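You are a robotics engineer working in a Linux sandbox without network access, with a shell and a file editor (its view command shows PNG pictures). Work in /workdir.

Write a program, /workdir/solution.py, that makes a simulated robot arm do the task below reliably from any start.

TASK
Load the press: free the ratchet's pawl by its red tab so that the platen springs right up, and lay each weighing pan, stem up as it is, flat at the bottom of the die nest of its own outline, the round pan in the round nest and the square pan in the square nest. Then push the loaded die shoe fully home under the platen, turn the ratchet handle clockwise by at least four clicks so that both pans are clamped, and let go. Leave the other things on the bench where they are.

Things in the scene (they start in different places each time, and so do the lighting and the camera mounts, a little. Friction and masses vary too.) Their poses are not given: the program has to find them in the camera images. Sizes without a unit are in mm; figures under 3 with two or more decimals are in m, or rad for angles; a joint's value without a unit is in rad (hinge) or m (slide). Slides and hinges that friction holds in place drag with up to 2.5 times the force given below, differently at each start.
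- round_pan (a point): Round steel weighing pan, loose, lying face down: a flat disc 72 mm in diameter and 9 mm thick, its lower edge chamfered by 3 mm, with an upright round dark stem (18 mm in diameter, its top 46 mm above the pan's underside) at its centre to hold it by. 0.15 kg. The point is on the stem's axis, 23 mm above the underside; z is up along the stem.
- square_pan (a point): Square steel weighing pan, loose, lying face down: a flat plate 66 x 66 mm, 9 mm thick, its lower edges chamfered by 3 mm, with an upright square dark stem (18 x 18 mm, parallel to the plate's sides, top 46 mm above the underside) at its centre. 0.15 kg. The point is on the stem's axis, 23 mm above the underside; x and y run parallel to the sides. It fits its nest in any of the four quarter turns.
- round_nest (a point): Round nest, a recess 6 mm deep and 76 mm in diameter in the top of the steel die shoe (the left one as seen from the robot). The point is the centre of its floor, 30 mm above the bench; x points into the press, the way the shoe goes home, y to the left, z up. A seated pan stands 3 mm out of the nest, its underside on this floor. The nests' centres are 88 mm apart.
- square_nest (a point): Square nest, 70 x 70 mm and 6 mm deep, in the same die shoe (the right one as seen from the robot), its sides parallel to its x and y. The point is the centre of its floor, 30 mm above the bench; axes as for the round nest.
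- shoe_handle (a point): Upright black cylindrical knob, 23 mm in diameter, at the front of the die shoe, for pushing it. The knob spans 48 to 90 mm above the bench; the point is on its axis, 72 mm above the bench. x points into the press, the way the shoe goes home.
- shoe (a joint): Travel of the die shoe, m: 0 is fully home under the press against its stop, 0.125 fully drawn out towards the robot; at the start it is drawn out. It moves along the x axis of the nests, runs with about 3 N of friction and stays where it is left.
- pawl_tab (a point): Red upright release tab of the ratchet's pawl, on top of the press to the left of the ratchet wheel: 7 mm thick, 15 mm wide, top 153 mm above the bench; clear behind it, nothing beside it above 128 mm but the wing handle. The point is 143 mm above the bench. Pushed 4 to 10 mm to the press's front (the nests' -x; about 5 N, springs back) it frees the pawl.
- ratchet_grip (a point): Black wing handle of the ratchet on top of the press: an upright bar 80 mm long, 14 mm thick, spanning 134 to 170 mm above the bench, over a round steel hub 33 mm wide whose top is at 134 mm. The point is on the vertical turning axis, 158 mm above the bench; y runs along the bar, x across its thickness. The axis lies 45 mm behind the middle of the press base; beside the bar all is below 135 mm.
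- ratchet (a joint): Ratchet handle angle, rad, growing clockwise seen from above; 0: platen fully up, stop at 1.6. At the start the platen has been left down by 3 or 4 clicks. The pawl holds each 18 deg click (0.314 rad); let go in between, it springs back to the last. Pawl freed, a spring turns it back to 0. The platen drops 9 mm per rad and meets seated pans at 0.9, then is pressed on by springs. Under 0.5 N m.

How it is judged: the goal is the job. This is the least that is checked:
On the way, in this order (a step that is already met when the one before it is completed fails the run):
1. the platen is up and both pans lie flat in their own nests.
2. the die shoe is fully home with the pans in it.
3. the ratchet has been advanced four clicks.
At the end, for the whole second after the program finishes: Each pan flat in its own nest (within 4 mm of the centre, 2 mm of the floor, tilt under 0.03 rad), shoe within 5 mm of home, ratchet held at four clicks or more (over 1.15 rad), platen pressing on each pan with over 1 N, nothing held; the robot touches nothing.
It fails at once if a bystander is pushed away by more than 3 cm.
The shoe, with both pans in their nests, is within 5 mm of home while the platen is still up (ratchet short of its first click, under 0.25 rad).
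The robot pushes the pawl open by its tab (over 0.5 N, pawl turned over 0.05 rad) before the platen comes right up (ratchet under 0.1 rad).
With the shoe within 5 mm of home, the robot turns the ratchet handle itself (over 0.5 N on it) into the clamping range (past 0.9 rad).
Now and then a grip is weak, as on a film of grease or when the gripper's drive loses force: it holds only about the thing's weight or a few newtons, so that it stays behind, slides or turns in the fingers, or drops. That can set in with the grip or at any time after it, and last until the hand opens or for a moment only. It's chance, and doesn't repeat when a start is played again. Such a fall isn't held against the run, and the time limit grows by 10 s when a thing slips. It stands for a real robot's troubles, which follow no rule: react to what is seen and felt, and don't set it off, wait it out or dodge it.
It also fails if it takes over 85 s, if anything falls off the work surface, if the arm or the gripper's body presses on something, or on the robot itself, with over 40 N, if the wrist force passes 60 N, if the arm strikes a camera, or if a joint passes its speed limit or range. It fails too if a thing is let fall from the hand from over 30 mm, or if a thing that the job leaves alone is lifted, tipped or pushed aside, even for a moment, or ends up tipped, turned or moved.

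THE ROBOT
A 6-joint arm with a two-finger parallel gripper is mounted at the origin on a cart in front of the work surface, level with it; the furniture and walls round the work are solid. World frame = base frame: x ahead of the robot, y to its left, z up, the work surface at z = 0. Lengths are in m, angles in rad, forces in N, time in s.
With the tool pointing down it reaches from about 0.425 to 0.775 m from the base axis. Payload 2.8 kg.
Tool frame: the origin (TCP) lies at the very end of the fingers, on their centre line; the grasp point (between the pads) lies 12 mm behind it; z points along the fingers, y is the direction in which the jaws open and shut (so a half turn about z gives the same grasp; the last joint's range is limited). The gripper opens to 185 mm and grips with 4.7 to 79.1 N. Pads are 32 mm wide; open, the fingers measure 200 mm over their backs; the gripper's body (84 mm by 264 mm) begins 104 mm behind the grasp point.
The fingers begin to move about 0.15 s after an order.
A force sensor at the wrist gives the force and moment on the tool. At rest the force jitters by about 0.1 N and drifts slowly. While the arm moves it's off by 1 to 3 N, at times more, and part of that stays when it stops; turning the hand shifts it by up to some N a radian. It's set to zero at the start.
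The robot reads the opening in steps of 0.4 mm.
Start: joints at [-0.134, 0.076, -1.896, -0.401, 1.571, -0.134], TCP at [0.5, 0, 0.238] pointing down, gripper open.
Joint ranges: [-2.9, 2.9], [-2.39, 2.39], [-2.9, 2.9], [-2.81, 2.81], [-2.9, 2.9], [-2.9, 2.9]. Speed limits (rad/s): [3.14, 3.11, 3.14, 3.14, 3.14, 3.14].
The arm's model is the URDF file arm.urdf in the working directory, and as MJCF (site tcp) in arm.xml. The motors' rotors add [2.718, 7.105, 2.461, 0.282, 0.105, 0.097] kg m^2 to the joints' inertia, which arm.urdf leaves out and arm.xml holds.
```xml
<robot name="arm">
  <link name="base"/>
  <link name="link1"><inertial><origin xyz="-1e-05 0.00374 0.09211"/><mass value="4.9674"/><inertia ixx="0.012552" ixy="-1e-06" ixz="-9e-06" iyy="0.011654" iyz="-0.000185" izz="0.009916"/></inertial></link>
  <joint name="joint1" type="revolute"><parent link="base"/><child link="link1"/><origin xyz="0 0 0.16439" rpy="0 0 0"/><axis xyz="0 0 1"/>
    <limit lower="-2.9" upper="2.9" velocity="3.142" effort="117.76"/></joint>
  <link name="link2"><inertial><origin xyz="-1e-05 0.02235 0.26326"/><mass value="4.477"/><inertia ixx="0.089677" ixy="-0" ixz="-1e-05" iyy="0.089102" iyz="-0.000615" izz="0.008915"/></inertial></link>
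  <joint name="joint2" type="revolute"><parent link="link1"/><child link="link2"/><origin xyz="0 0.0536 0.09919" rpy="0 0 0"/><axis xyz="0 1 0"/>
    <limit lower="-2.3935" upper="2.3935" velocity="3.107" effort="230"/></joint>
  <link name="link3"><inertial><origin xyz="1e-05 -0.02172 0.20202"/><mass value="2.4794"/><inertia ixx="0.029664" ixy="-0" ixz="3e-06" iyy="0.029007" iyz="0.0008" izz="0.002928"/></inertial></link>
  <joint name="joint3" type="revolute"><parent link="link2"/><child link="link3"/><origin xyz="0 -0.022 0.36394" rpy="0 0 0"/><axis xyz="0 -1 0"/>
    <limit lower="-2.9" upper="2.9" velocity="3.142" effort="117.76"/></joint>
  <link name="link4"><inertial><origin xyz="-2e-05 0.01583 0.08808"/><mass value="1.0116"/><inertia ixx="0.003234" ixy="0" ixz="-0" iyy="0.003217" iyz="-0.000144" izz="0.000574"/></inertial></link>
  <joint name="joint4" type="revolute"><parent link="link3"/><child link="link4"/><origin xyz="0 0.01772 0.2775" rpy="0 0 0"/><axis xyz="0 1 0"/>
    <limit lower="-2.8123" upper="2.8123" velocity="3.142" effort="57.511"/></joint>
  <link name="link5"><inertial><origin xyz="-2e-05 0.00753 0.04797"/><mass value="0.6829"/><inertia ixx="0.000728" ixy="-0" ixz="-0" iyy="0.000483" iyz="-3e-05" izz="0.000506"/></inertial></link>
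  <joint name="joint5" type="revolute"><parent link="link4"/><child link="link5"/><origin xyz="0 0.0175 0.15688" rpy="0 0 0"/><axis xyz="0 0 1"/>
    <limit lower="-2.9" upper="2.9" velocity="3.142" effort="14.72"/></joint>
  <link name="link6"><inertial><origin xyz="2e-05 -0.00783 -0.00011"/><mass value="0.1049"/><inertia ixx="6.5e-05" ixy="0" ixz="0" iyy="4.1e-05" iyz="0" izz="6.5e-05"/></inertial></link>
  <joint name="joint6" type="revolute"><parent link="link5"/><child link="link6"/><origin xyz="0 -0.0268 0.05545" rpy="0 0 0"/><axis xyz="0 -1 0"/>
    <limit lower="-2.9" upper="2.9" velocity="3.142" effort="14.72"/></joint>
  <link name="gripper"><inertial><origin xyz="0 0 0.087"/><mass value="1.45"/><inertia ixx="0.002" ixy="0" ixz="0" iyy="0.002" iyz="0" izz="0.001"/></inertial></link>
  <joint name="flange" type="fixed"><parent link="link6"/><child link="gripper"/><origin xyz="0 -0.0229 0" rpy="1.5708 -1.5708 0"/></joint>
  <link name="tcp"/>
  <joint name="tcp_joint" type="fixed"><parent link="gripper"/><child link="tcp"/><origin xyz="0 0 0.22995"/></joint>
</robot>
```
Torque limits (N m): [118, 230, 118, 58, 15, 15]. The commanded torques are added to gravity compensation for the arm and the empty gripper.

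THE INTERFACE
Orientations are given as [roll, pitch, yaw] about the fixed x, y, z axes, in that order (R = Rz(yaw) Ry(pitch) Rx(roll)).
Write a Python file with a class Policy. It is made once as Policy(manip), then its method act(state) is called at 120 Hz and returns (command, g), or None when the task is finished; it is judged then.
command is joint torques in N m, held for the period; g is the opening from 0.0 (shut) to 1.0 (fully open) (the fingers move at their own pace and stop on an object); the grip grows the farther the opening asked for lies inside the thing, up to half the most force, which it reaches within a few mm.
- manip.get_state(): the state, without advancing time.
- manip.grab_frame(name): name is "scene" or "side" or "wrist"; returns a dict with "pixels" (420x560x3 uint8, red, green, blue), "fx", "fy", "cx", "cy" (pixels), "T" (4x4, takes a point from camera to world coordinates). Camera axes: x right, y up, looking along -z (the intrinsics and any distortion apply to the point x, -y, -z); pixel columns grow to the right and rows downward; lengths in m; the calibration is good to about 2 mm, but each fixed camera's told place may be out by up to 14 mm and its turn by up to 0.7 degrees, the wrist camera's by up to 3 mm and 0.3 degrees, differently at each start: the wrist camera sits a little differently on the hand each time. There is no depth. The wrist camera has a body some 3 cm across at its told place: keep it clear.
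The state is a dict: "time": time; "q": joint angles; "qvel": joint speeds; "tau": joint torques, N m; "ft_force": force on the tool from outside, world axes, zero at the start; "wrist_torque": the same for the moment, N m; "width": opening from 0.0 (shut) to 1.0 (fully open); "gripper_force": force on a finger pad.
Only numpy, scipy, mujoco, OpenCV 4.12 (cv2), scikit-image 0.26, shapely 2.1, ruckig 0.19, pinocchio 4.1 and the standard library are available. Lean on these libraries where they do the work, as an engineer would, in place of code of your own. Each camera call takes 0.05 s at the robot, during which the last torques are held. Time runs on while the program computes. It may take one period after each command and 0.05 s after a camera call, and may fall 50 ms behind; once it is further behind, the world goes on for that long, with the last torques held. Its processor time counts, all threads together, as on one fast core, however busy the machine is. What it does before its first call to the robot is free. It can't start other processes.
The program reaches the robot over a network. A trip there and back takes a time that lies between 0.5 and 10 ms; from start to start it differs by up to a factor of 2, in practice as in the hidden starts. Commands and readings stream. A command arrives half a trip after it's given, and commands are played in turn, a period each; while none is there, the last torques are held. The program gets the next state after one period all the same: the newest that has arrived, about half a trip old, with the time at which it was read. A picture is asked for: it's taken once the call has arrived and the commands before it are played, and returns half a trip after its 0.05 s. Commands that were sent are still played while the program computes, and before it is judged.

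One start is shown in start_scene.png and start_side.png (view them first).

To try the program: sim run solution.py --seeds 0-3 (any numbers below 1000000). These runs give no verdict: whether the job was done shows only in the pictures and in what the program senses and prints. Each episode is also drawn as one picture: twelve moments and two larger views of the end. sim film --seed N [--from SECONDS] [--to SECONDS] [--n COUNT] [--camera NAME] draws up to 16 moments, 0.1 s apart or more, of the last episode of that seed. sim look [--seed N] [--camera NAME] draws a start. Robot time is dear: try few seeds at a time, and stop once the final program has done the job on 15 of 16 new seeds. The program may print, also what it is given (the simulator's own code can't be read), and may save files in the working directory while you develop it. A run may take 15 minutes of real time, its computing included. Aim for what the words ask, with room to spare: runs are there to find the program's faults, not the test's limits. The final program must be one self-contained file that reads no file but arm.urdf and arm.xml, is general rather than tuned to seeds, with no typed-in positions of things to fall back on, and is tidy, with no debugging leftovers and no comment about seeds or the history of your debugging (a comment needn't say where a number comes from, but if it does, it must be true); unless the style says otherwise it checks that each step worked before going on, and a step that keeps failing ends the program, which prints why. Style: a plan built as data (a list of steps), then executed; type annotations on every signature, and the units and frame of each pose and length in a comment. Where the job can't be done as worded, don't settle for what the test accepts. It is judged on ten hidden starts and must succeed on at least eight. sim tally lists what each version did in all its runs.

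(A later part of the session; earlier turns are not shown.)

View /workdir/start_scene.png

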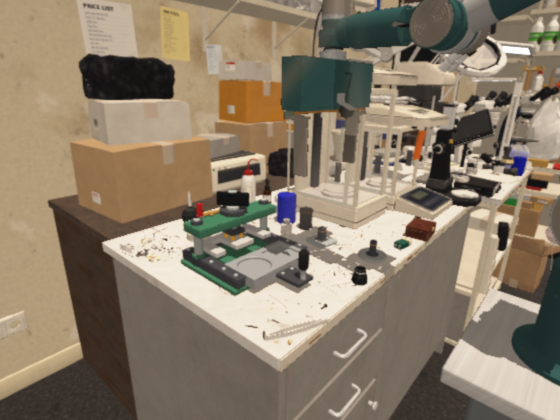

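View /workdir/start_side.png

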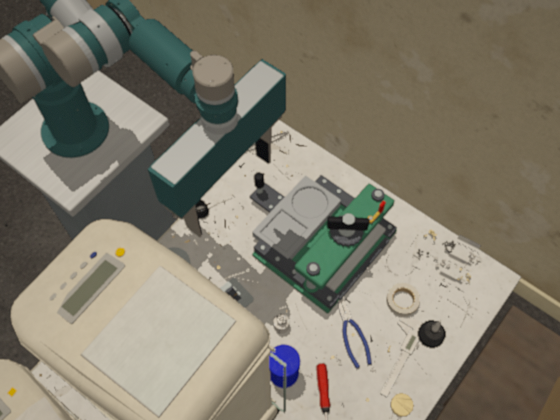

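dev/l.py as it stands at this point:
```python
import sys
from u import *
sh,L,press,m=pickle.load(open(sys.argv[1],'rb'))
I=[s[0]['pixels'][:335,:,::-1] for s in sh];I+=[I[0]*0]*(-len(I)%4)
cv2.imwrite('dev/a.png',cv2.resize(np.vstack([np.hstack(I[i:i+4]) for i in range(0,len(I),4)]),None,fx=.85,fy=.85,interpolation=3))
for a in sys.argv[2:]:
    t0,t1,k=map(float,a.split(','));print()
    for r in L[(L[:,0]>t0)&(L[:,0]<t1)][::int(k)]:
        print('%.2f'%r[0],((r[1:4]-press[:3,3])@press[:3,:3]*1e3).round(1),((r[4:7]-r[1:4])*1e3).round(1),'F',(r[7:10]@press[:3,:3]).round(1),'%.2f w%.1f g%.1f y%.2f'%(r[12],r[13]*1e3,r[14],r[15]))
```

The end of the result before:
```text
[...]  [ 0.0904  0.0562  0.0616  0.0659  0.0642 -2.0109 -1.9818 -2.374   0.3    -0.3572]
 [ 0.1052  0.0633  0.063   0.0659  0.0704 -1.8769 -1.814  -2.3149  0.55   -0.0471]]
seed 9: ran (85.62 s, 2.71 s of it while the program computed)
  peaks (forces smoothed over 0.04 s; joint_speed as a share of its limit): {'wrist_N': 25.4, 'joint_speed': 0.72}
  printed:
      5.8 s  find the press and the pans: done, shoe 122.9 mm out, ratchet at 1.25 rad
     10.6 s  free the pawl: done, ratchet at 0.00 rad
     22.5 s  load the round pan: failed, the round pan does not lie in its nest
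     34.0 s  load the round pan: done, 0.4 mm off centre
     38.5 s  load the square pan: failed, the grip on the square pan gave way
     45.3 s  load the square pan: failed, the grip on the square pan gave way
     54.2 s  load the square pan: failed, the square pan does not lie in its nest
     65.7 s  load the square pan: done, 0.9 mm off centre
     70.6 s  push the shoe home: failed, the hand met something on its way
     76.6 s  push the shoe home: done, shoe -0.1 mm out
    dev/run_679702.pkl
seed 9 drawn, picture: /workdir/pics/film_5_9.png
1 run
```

```bash
cd /workdir; python dev/l.py dev/run_679702.pkl 36.9,38.5,8 40.5,45.3,12 69.9,70.7,2
```

View /workdir/dev/a.png

```text

36.91 [-259.4 -273.5   17.9] [-0.1  0.1 -0.3] F [-0.1 -0.3 -0.1] 0.01 w44.0 g0.0 y-0.79
36.98 [-259.4 -273.5   18. ] [-0.1  0.1 -0.3] F [-0.4 -0.4 -0.2] 0.01 w41.8 g0.0 y-0.79
37.04 [-259.4 -273.4   17.9] [-0.1 -0.  -0.3] F [-0.2 -0.2 -0. ] 0.02 w32.4 g0.0 y-0.79
37.11 [-259.4 -273.4   17.9] [-0.1 -0.  -0.3] F [-0.4 -0.3 -0.2] 0.01 w20.5 g0.0 y-0.79
37.17 [-259.4 -273.4   17.9] [-0.1 -0.  -0.3] F [-0.6 -0.2 -0.5] 0.01 w17.9 g39.5 y-0.79
37.24 [-259.4 -273.4   17.9] [-0.1 -0.  -0.3] F [-0.4 -0.1 -0.2] 0.01 w17.9 g39.5 y-0.79
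37.31 [-259.5 -273.4   18. ] [-0.  -0.1 -0. ] F [ 0.1 -0.  -1.7] 0.03 w17.9 g16.7 y-0.79
37.38 [-259.6 -273.3   18. ] [ 0.1 -0.1  0.1] F [-0.9  0.2 -0.4] 0.00 w17.9 g6.2 y-0.79
37.44 [-259.5 -273.4   18.1] [ 0.  -0.1 -0. ] F [-0.3 -0.1 -0.3] 0.00 w17.9 g5.9 y-0.79
37.51 [-259.7 -273.3   17.7] [ 0.2 -0.2  0.1] F [ 0.7 -0.3  0.6] 0.03 w17.9 g5.9 y-0.79
37.58 [-259.8 -273.2   16.5] [ 0.4 -0.2  0.5] F [-0.4 -0.3  0.1] -0.01 w17.9 g5.9 y-0.79
37.64 [-259.8 -273.2   15.4] [ 0.3 -0.2  0.4] F [-1.  -0.5  0.1] -0.01 w17.9 g5.9 y-0.79
37.71 [-259.7 -273.3   14.1] [ 0.2 -0.1  0.3] F [-0.3 -0.4  0.8] -0.01 w17.9 g5.9 y-0.79
37.77 [-259.6 -273.3   12.9] [ 0.1 -0.1  0.3] F [-1.  -0.3  0. ] -0.01 w17.9 g5.9 y-0.79
37.84 [-259.5 -273.4   12.1] [ 0.  -0.1  0.1] F [-0.1 -0.3  0.1] 0.02 w17.9 g5.9 y-0.79
37.91 [-259.4 -273.5   12. ] [-0.1  0.1 -0.2] F [-1.   0.1  2.7] -0.02 w17.9 g6.1 y-0.79
37.98 [-259.3 -273.6   11.9] [-0.2  0.1 -0.3] F [-0.4 -0.9  2.8] -0.03 w17.9 g5.9 y-0.79
38.04 [-259.3 -273.6   11.9] [-0.2  0.1 -0.3] F [-0.5 -1.   2.6] -0.03 w17.9 g5.9 y-0.79
38.11 [-259.3 -273.6   11.8] [-0.2  0.1 -0.3] F [-1.6 -0.8  8. ] -0.05 w17.9 g7.8 y-0.79
38.17 [-259.2 -273.7   11.8] [-0.3  0.2 -0.3] F [-0.8 -0.3  5.7] -0.03 w17.9 g6.0 y-0.79
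38.24 [-259.3 -273.6   11.8] [-0.3  0.2 -0.3] F [-0.7 -0.7  5.6] -0.01 w17.9 g5.9 y-0.79
38.31 [-259.3 -273.7   11.8] [-0.3  0.2 -0.3] F [-0.6 -0.7  5.7] -0.02 w17.9 g5.9 y-0.79
38.38 [-259.2 -273.6   11.8] [-0.3  0.1 -0.3] F [-0.1 -0.2  5.6] 0.01 w23.1 g2.8 y-0.79
38.44 [-259.2 -273.6   11.8] [-0.3  0.2 -0.3] F [ 0.1 -0.3  5.2] 0.03 w33.9 g2.8 y-0.79

40.51 [-259.9 -273.4   17.9] [ 0.1 -0.1 -0.2] F [-0.5 -0.2  0.1] -0.02 w44.0 g0.0 y-0.78
40.61 [-259.9 -273.7   18. ] [ 0.   0.2 -0.3] F [-0.1 -0.5  0.1] -0.00 w44.0 g0.0 y-0.78
40.71 [-259.8 -273.7   18. ] [-0.   0.2 -0.3] F [-0.  -0.5 -0.1] 0.01 w35.0 g0.0 y-0.78
40.81 [-259.8 -273.7   18. ] [-0.1  0.2 -0.4] F [0.9 2.9 2. ] 0.02 w17.9 g26.8 y-0.78
40.91 [-259.8 -273.7   18. ] [-0.   0.2 -0.3] F [-0.3 -0.3  0.3] 0.02 w17.9 g39.6 y-0.78
41.01 [-260.  -273.6   18.1] [0.2 0.2 0.2] F [-0.2 -0.  -2.6] 0.02 w17.9 g39.5 y-0.78
41.11 [-260.  -273.6   21.9] [0.2 0.2 0.4] F [-0.5  0.4 -3. ] 0.01 w17.9 g39.5 y-0.78
41.21 [-259.6 -273.9   31.1] [-0.2  0.3 -0. ] F [-0.5  0.5 -1.5] -0.01 w17.9 g39.5 y-0.78
41.31 [-259.5 -273.9   44.1] [-0.4  0.4 -0.3] F [-0.8 -0.2 -2.1] 0.01 w17.9 g39.5 y-0.78
41.41 [-259.4 -274.    59. ] [-0.4  0.4 -0.4] F [-0.3  1.  -2. ] 0.01 w17.9 g39.6 y-0.78
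41.51 [-259.7 -273.8   73.1] [-0.2  0.3 -0.3] F [ 1.2 -0.1 -1.1] 0.02 w17.9 g39.6 y-0.78
41.61 [-259.9 -273.8   84.1] [ 0.1  0.3 -0.2] F [-0.1 -0.6 -0.9] 0.01 w17.9 g39.5 y-0.78
41.71 [-260.1 -273.7   90.4] [0.3 0.2 0.1] F [-0.7 -1.  -1.4] 0.01 w17.9 g39.6 y-0.78
41.81 [-260.3 -273.6   92.3] [0.4 0.2 0.3] F [-0.2 -0.2 -1.7] 0.00 w17.9 g20.5 y-0.78
41.91 [-260.3 -273.6   92.3] [0.4 0.2 0.3] F [-0.2 -0.3 -1.4] 0.03 w17.9 g14.4 y-0.78
42.01 [-260.3 -273.6   92.3] [0.4 0.2 0.3] F [-0.5 -0.4 -1.7] 0.01 w17.9 g39.5 y-0.78
42.11 [-260.4 -273.5   91.8] [0.6 0.1 0.4] F [-0.3 -0.  -2.2] 0.02 w17.9 g39.5 y-0.78
42.21 [-260.1 -273.7   91.3] [0.2 0.3 0.2] F [-0.3 -0.4 -1.7] 0.01 w17.9 g39.5 y-0.78
42.31 [-260.1 -273.7   90.1] [0.3 0.2 0.2] F [-0.3 -0.4 -1.6] -0.01 w17.9 g39.6 y-0.78
42.41 [-260.1 -273.7   88.2] [0.3 0.2 0.1] F [-0.4  0.  -2.1] 0.00 w17.9 g39.6 y-0.78
42.51 [-260.1 -273.7   85.8] [0.2 0.2 0.1] F [-0.  -0.3 -1.8] -0.02 w17.9 g39.5 y-0.78
42.61 [-260.1 -273.7   82.6] [0.2 0.3 0.1] F [-0.8 -0.3 -1.1] -0.00 w17.9 g39.5 y-0.78
42.71 [-259.9 -273.5   79. ] [0.1 0.1 0. ] F [ 0.1 -0.9 -1.9] 0.01 w17.9 g39.6 y-0.78
42.81 [-259.9 -273.5   74.7] [0.1 0.  0.1] F [ 0.3 -0.4 -1.4] 0.02 w17.9 g39.5 y-0.78
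42.91 [-259.9 -273.5   70.2] [0.1 0.1 0. ] F [-0.1 -0.1 -1.8] 0.01 w17.9 g39.5 y-0.78
43.01 [-259.9 -273.6   65.3] [ 0.   0.1 -0. ] F [-0.8  0.2 -1.3] -0.01 w17.9 g39.5 y-0.78
43.11 [-259.9 -273.5   60.3] [0.1 0.  0. ] F [-0.9 -0.7 -3. ] 0.02 w17.9 g39.6 y-0.78
43.21 [-259.9 -273.5   55.2] [0.1 0.  0. ] F [ 0.2 -1.4 -1.4] 0.01 w17.9 g39.5 y-0.78
43.31 [-259.9 -273.6   50.3] [ 0.   0.1 -0. ] F [ 0.1  0.3 -1.2] 0.01 w17.9 g39.5 y-0.78
43.41 [-259.8 -273.6   45.7] [-0.   0.1 -0. ] F [ 0.   0.  -1.6] 0.01 w17.9 g39.5 y-0.78
43.51 [-259.8 -273.6   41.4] [-0.1  0.1 -0. ] F [-1.  -0.5 -2.4] 0.01 w17.9 g39.6 y-0.78
43.61 [-259.7 -273.7   37.6] [-0.1  0.2 -0.1] F [-0.3  0.2 -1.8] 0.02 w17.9 g39.6 y-0.78
43.71 [-259.6 -273.7   34.3] [-0.2  0.2 -0.1] F [-0.8 -0.4 -2.1] 0.02 w17.9 g39.5 y-0.78
43.81 [-259.6 -273.7   31.6] [-0.3  0.2 -0.1] F [-0.6 -0.2 -2. ] 0.01 w17.9 g39.6 y-0.78
43.91 [-259.6 -273.7   29.6] [-0.3  0.2 -0.1] F [-0.5  0.  -1.8] -0.00 w17.9 g39.6 y-0.78
44.01 [-259.6 -273.7   28.2] [-0.3  0.2 -0.2] F [-0.  -0.8 -1.9] 0.01 w17.9 g39.6 y-0.78
44.11 [-259.6 -273.7   27.3] [-0.2  0.2 -0.1] F [ 0.  -0.8 -2.1] 0.01 w17.9 g39.5 y-0.78
44.21 [-259.8 -273.6   26.8] [-0.1  0.1 -0.1] F [-0.2 -0.6 -1.7] 0.01 w17.9 g39.6 y-0.78
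44.31 [-259.8 -273.6   26.7] [-0.   0.1 -0.1] F [-0.3 -0.2 -2.1] 0.01 w17.9 g39.6 y-0.78
44.41 [-259.8 -273.6   26.7] [-0.   0.1 -0.1] F [-0.2 -0.4 -1.8] -0.01 w17.9 g39.5 y-0.78
44.51 [-259.8 -273.6   26.7] [-0.   0.1 -0.1] F [-0.1 -0.7 -1.1] 0.00 w17.9 g39.6 y-0.78
44.61 [-259.8 -273.6   26.3] [-0.1  0.1 -0. ] F [-0.  -0.3 -1.2] -0.00 w17.9 g39.5 y-0.78
44.71 [-259.7 -273.6   25.5] [-0.1  0.1 -0.1] F [ 0.  -0.4 -1.8] 0.01 w17.9 g39.6 y-0.78
44.81 [-259.8 -273.6   24.3] [-0.   0.1 -0. ] F [-0.2 -0.5 -2.2] 0.01 w17.9 g39.5 y-0.78
44.91 [-259.3 -273.8   24.1] [-0.5  0.3 -0.6] F [ 0.3 -0.2  0.3] 0.01 w17.9 g39.6 y-0.78
45.01 [-259.3 -273.8   24.1] [-0.5  0.2 -0.6] F [ 0.2 -0.5 -1.3] -0.00 w17.9 g39.5 y-0.78
45.11 [-259.3 -273.8   24.1] [-0.5  0.2 -0.6] F [-0.2 -0.4 -0.2] -0.01 w18.6 g0.0 y-0.78
45.21 [-259.3 -273.8   24.1] [-0.5  0.2 -0.6] F [-0.4 -0.3 -0. ] 0.00 w32.4 g0.0 y-0.78

69.91 [-137.2    0.1   60. ] [-0.1 -0.1  0. ] F [-3.7 -0.7  1.7] 0.01 w0.4 g1.6 y0.08
69.92 [-137.1    0.1   60. ] [-0.1 -0.1  0. ] F [-3.9 -0.7  1.8] 0.00 w0.4 g1.7 y0.08
69.94 [-136.9    0.1   60. ] [-0.1 -0.1  0. ] F [-3.7 -0.7  1.9] -0.01 w0.4 g1.6 y0.08
69.96 [-136.8    0.1   60. ] [-0.1 -0.1  0. ] F [-4.2 -0.8  1.6] -0.01 w0.4 g1.6 y0.08
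69.97 [-136.6    0.1   60. ] [-0.1 -0.1 -0. ] F [-4.  -0.5  1.7] -0.01 w0.4 g1.6 y0.08
69.99 [-136.5    0.1   60. ] [-0.1 -0.1  0. ] F [-3.8 -0.7  2. ] 0.01 w0.4 g1.6 y0.08
70.01 [-136.3    0.1   60. ] [-0.  -0.1  0. ] F [-4.  -0.2  2.3] -0.00 w0.4 g1.7 y0.08
70.03 [-136.2    0.1   60. ] [-0.1 -0.1  0. ] F [-3.6 -0.2  2.1] 0.02 w0.4 g1.6 y0.08
70.04 [-136.     0.1   60. ] [-0.1 -0.1  0. ] F [-3.6 -0.   2.1] 0.01 w0.4 g1.7 y0.08
70.06 [-135.8    0.1   60. ] [-0.1 -0.1  0. ] F [-3.2 -0.2  1.8] 0.02 w0.4 g1.5 y0.08
70.08 [-135.6    0.1   60. ] [-0.1 -0.1  0. ] F [-3.6  0.3  1.9] 0.04 w0.4 g1.6 y0.08
70.09 [-135.4    0.1   60. ] [-0.1 -0.1  0. ] F [-3.3 -0.   1.8] 0.01 w0.4 g1.5 y0.08
70.11 [-135.2    0.1   60. ] [-0.  -0.1  0. ] F [-3.7 -0.1  2.1] 0.01 w0.4 g1.7 y0.08
70.12 [-135.     0.1   60. ] [-0.  -0.1  0. ] F [-3.7 -0.5  2.3] 0.02 w0.4 g1.7 y0.08
70.14 [-134.8    0.1   60. ] [-0.  -0.1  0. ] F [-3.2 -0.3  1.9] -0.01 w0.4 g1.5 y0.08
70.16 [-134.6    0.1   60. ] [-0.  -0.1  0. ] F [-3.4 -0.3  2.3] 0.02 w0.4 g1.7 y0.08
70.17 [-134.4    0.1   60. ] [-0.  -0.1  0. ] F [-3.5 -0.3  2.6] -0.00 w0.4 g1.5 y0.08
70.19 [-134.1    0.1   60. ] [-0.1 -0.1  0. ] F [-3.5 -0.5  2.6] 0.02 w0.4 g1.7 y0.08
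70.21 [-133.9    0.1   60. ] [-0.  -0.1  0. ] F [-3.3 -0.8  2.3] -0.00 w0.4 g1.5 y0.08
70.22 [-133.7    0.1   60. ] [-0.  -0.1  0. ] F [-3.9 -0.1  2.2] 0.01 w0.4 g1.7 y0.08
70.24 [-133.4    0.1   60. ] [-0.  -0.1  0. ] F [-3.7 -0.1  1.9] 0.00 w0.4 g1.6 y0.08
70.26 [-133.2    0.1   60. ] [ 0.  -0.1  0. ] F [-3.7  0.6  1.9] 0.02 w0.4 g1.6 y0.08
70.28 [-133.     0.1   60. ] [-0.  -0.1  0. ] F [-3.6  0.5  1.5] 0.04 w0.4 g1.7 y0.08
70.29 [-132.7    0.1   60. ] [ 0.  -0.1  0. ] F [-3.   0.6  1.7] 0.02 w0.4 g1.5 y0.08
70.31 [-132.5    0.1   60. ] [ 0.  -0.1  0. ] F [-3.   0.5  2. ] 0.00 w0.4 g1.7 y0.08
70.33 [-132.3    0.1   60. ] [ 0.  -0.1  0. ] F [-3.3  0.6  1.9] -0.00 w0.4 g1.7 y0.08
70.34 [-132.     0.1   60. ] [ 0.  -0.1  0. ] F [-2.9  0.1  1.8] 0.01 w0.4 g1.6 y0.08
70.36 [-131.8    0.1   60. ] [ 0.  -0.1  0. ] F [-6.6 -0.3  3.3] 0.01 w0.4 g3.3 y0.08
70.38 [-131.8    0.1   59.8] [ 0.3 -0.1  0.2] F [-12.9   1.2   6.8] 0.02 w0.4 g6.4 y0.08
70.39 [-131.9    0.1   59.6] [ 0.7 -0.1  0.4] F [-14.5  -0.   11.5] 0.01 w0.4 g6.9 y0.08
70.41 [-131.8    0.1   59.5] [ 0.8 -0.   0.5] F [-19.6  -0.4  15.1] 0.02 w0.4 g9.8 y0.08
70.42 [-131.8    0.1   59.5] [ 0.8 -0.1  0.5] F [-25.   -0.7  19.2] -0.00 w0.4 g12.5 y0.08
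70.44 [-131.9    0.1   59.5] [ 0.9 -0.   0.5] F [-20.   -0.4  18.1] 0.00 w0.4 g9.6 y0.08
70.46 [-131.9    0.1   59.5] [ 0.9 -0.   0.5] F [-18.8  -0.2  18.1] 0.00 w0.4 g9.9 y0.08
70.47 [-131.9    0.1   59.5] [ 0.9 -0.   0.5] F [-18.7   0.   18.3] 0.02 w0.4 g9.1 y0.08
70.49 [-131.9    0.1   59.5] [ 0.7 -0.1  0.5] F [-18.6  -0.3  18.2] -0.01 w0.4 g9.4 y0.08
70.51 [-131.9    0.1   59.5] [ 0.3 -0.1  0.5] F [-12.4   0.1  15.7] 0.00 w0.4 g7.5 y0.08
70.53 [-132.3    0.    59.6] [-0.3 -0.1  0.4] F [ 4.1 -0.3 -0.7] 0.02 w0.4 g0.0 y0.08
70.54 [-133.4   -0.    59.7] [-0.1  0.   0.3] F [ 3.1 -0.6 -1. ] 0.01 w0.4 g0.0 y0.08
70.56 [-135.1   -0.    59.6] [0. 0. 0.] F [-9.6 -1.1  2.6] 0.01 w0.4 g0.0 y0.08
70.58 [-135.1    0.1   59.3] [ 0.1 -0.1  0.3] F [-0.6  4.  -2.2] 0.02 w0.4 g0.0 y0.08
70.59 [-134.9   -0.2   59.2] [-0.2  0.2  0.4] F [-1.2 -4.1 -4.1] -0.01 w0.4 g0.0 y0.08
70.61 [-134.7   -0.    59.5] [-0.4 -0.   0.1] F [2.1 0.4 1.6] 0.01 w0.4 g0.0 y0.08
70.62 [-134.7    0.    59.7] [-0.4 -0.1  0.1] F [-0.7  2.1  0.7] 0.00 w0.4 g0.0 y0.08
70.64 [-134.7   -0.1   59.8] [-0.4  0.1  0.3] F [ 0.6 -2.1 -1.7] 0.02 w0.4 g0.0 y0.08
70.66 [-134.8   -0.1   60.2] [-0.3 -0.   0.6] F [ 0.4 -0.  -2.5] 0.01 w0.4 g0.0 y0.08
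70.67 [-134.9   -0.    61.1] [-0.2 -0.   0.8] F [-0.9  1.6 -4.3] 0.01 w0.4 g0.0 y0.08
70.69 [-134.9   -0.1   62.7] [-0.2  0.1  0.8] F [-0.9 -1.3 -3.3] 0.01 w0.4 g0.0 y0.08
```

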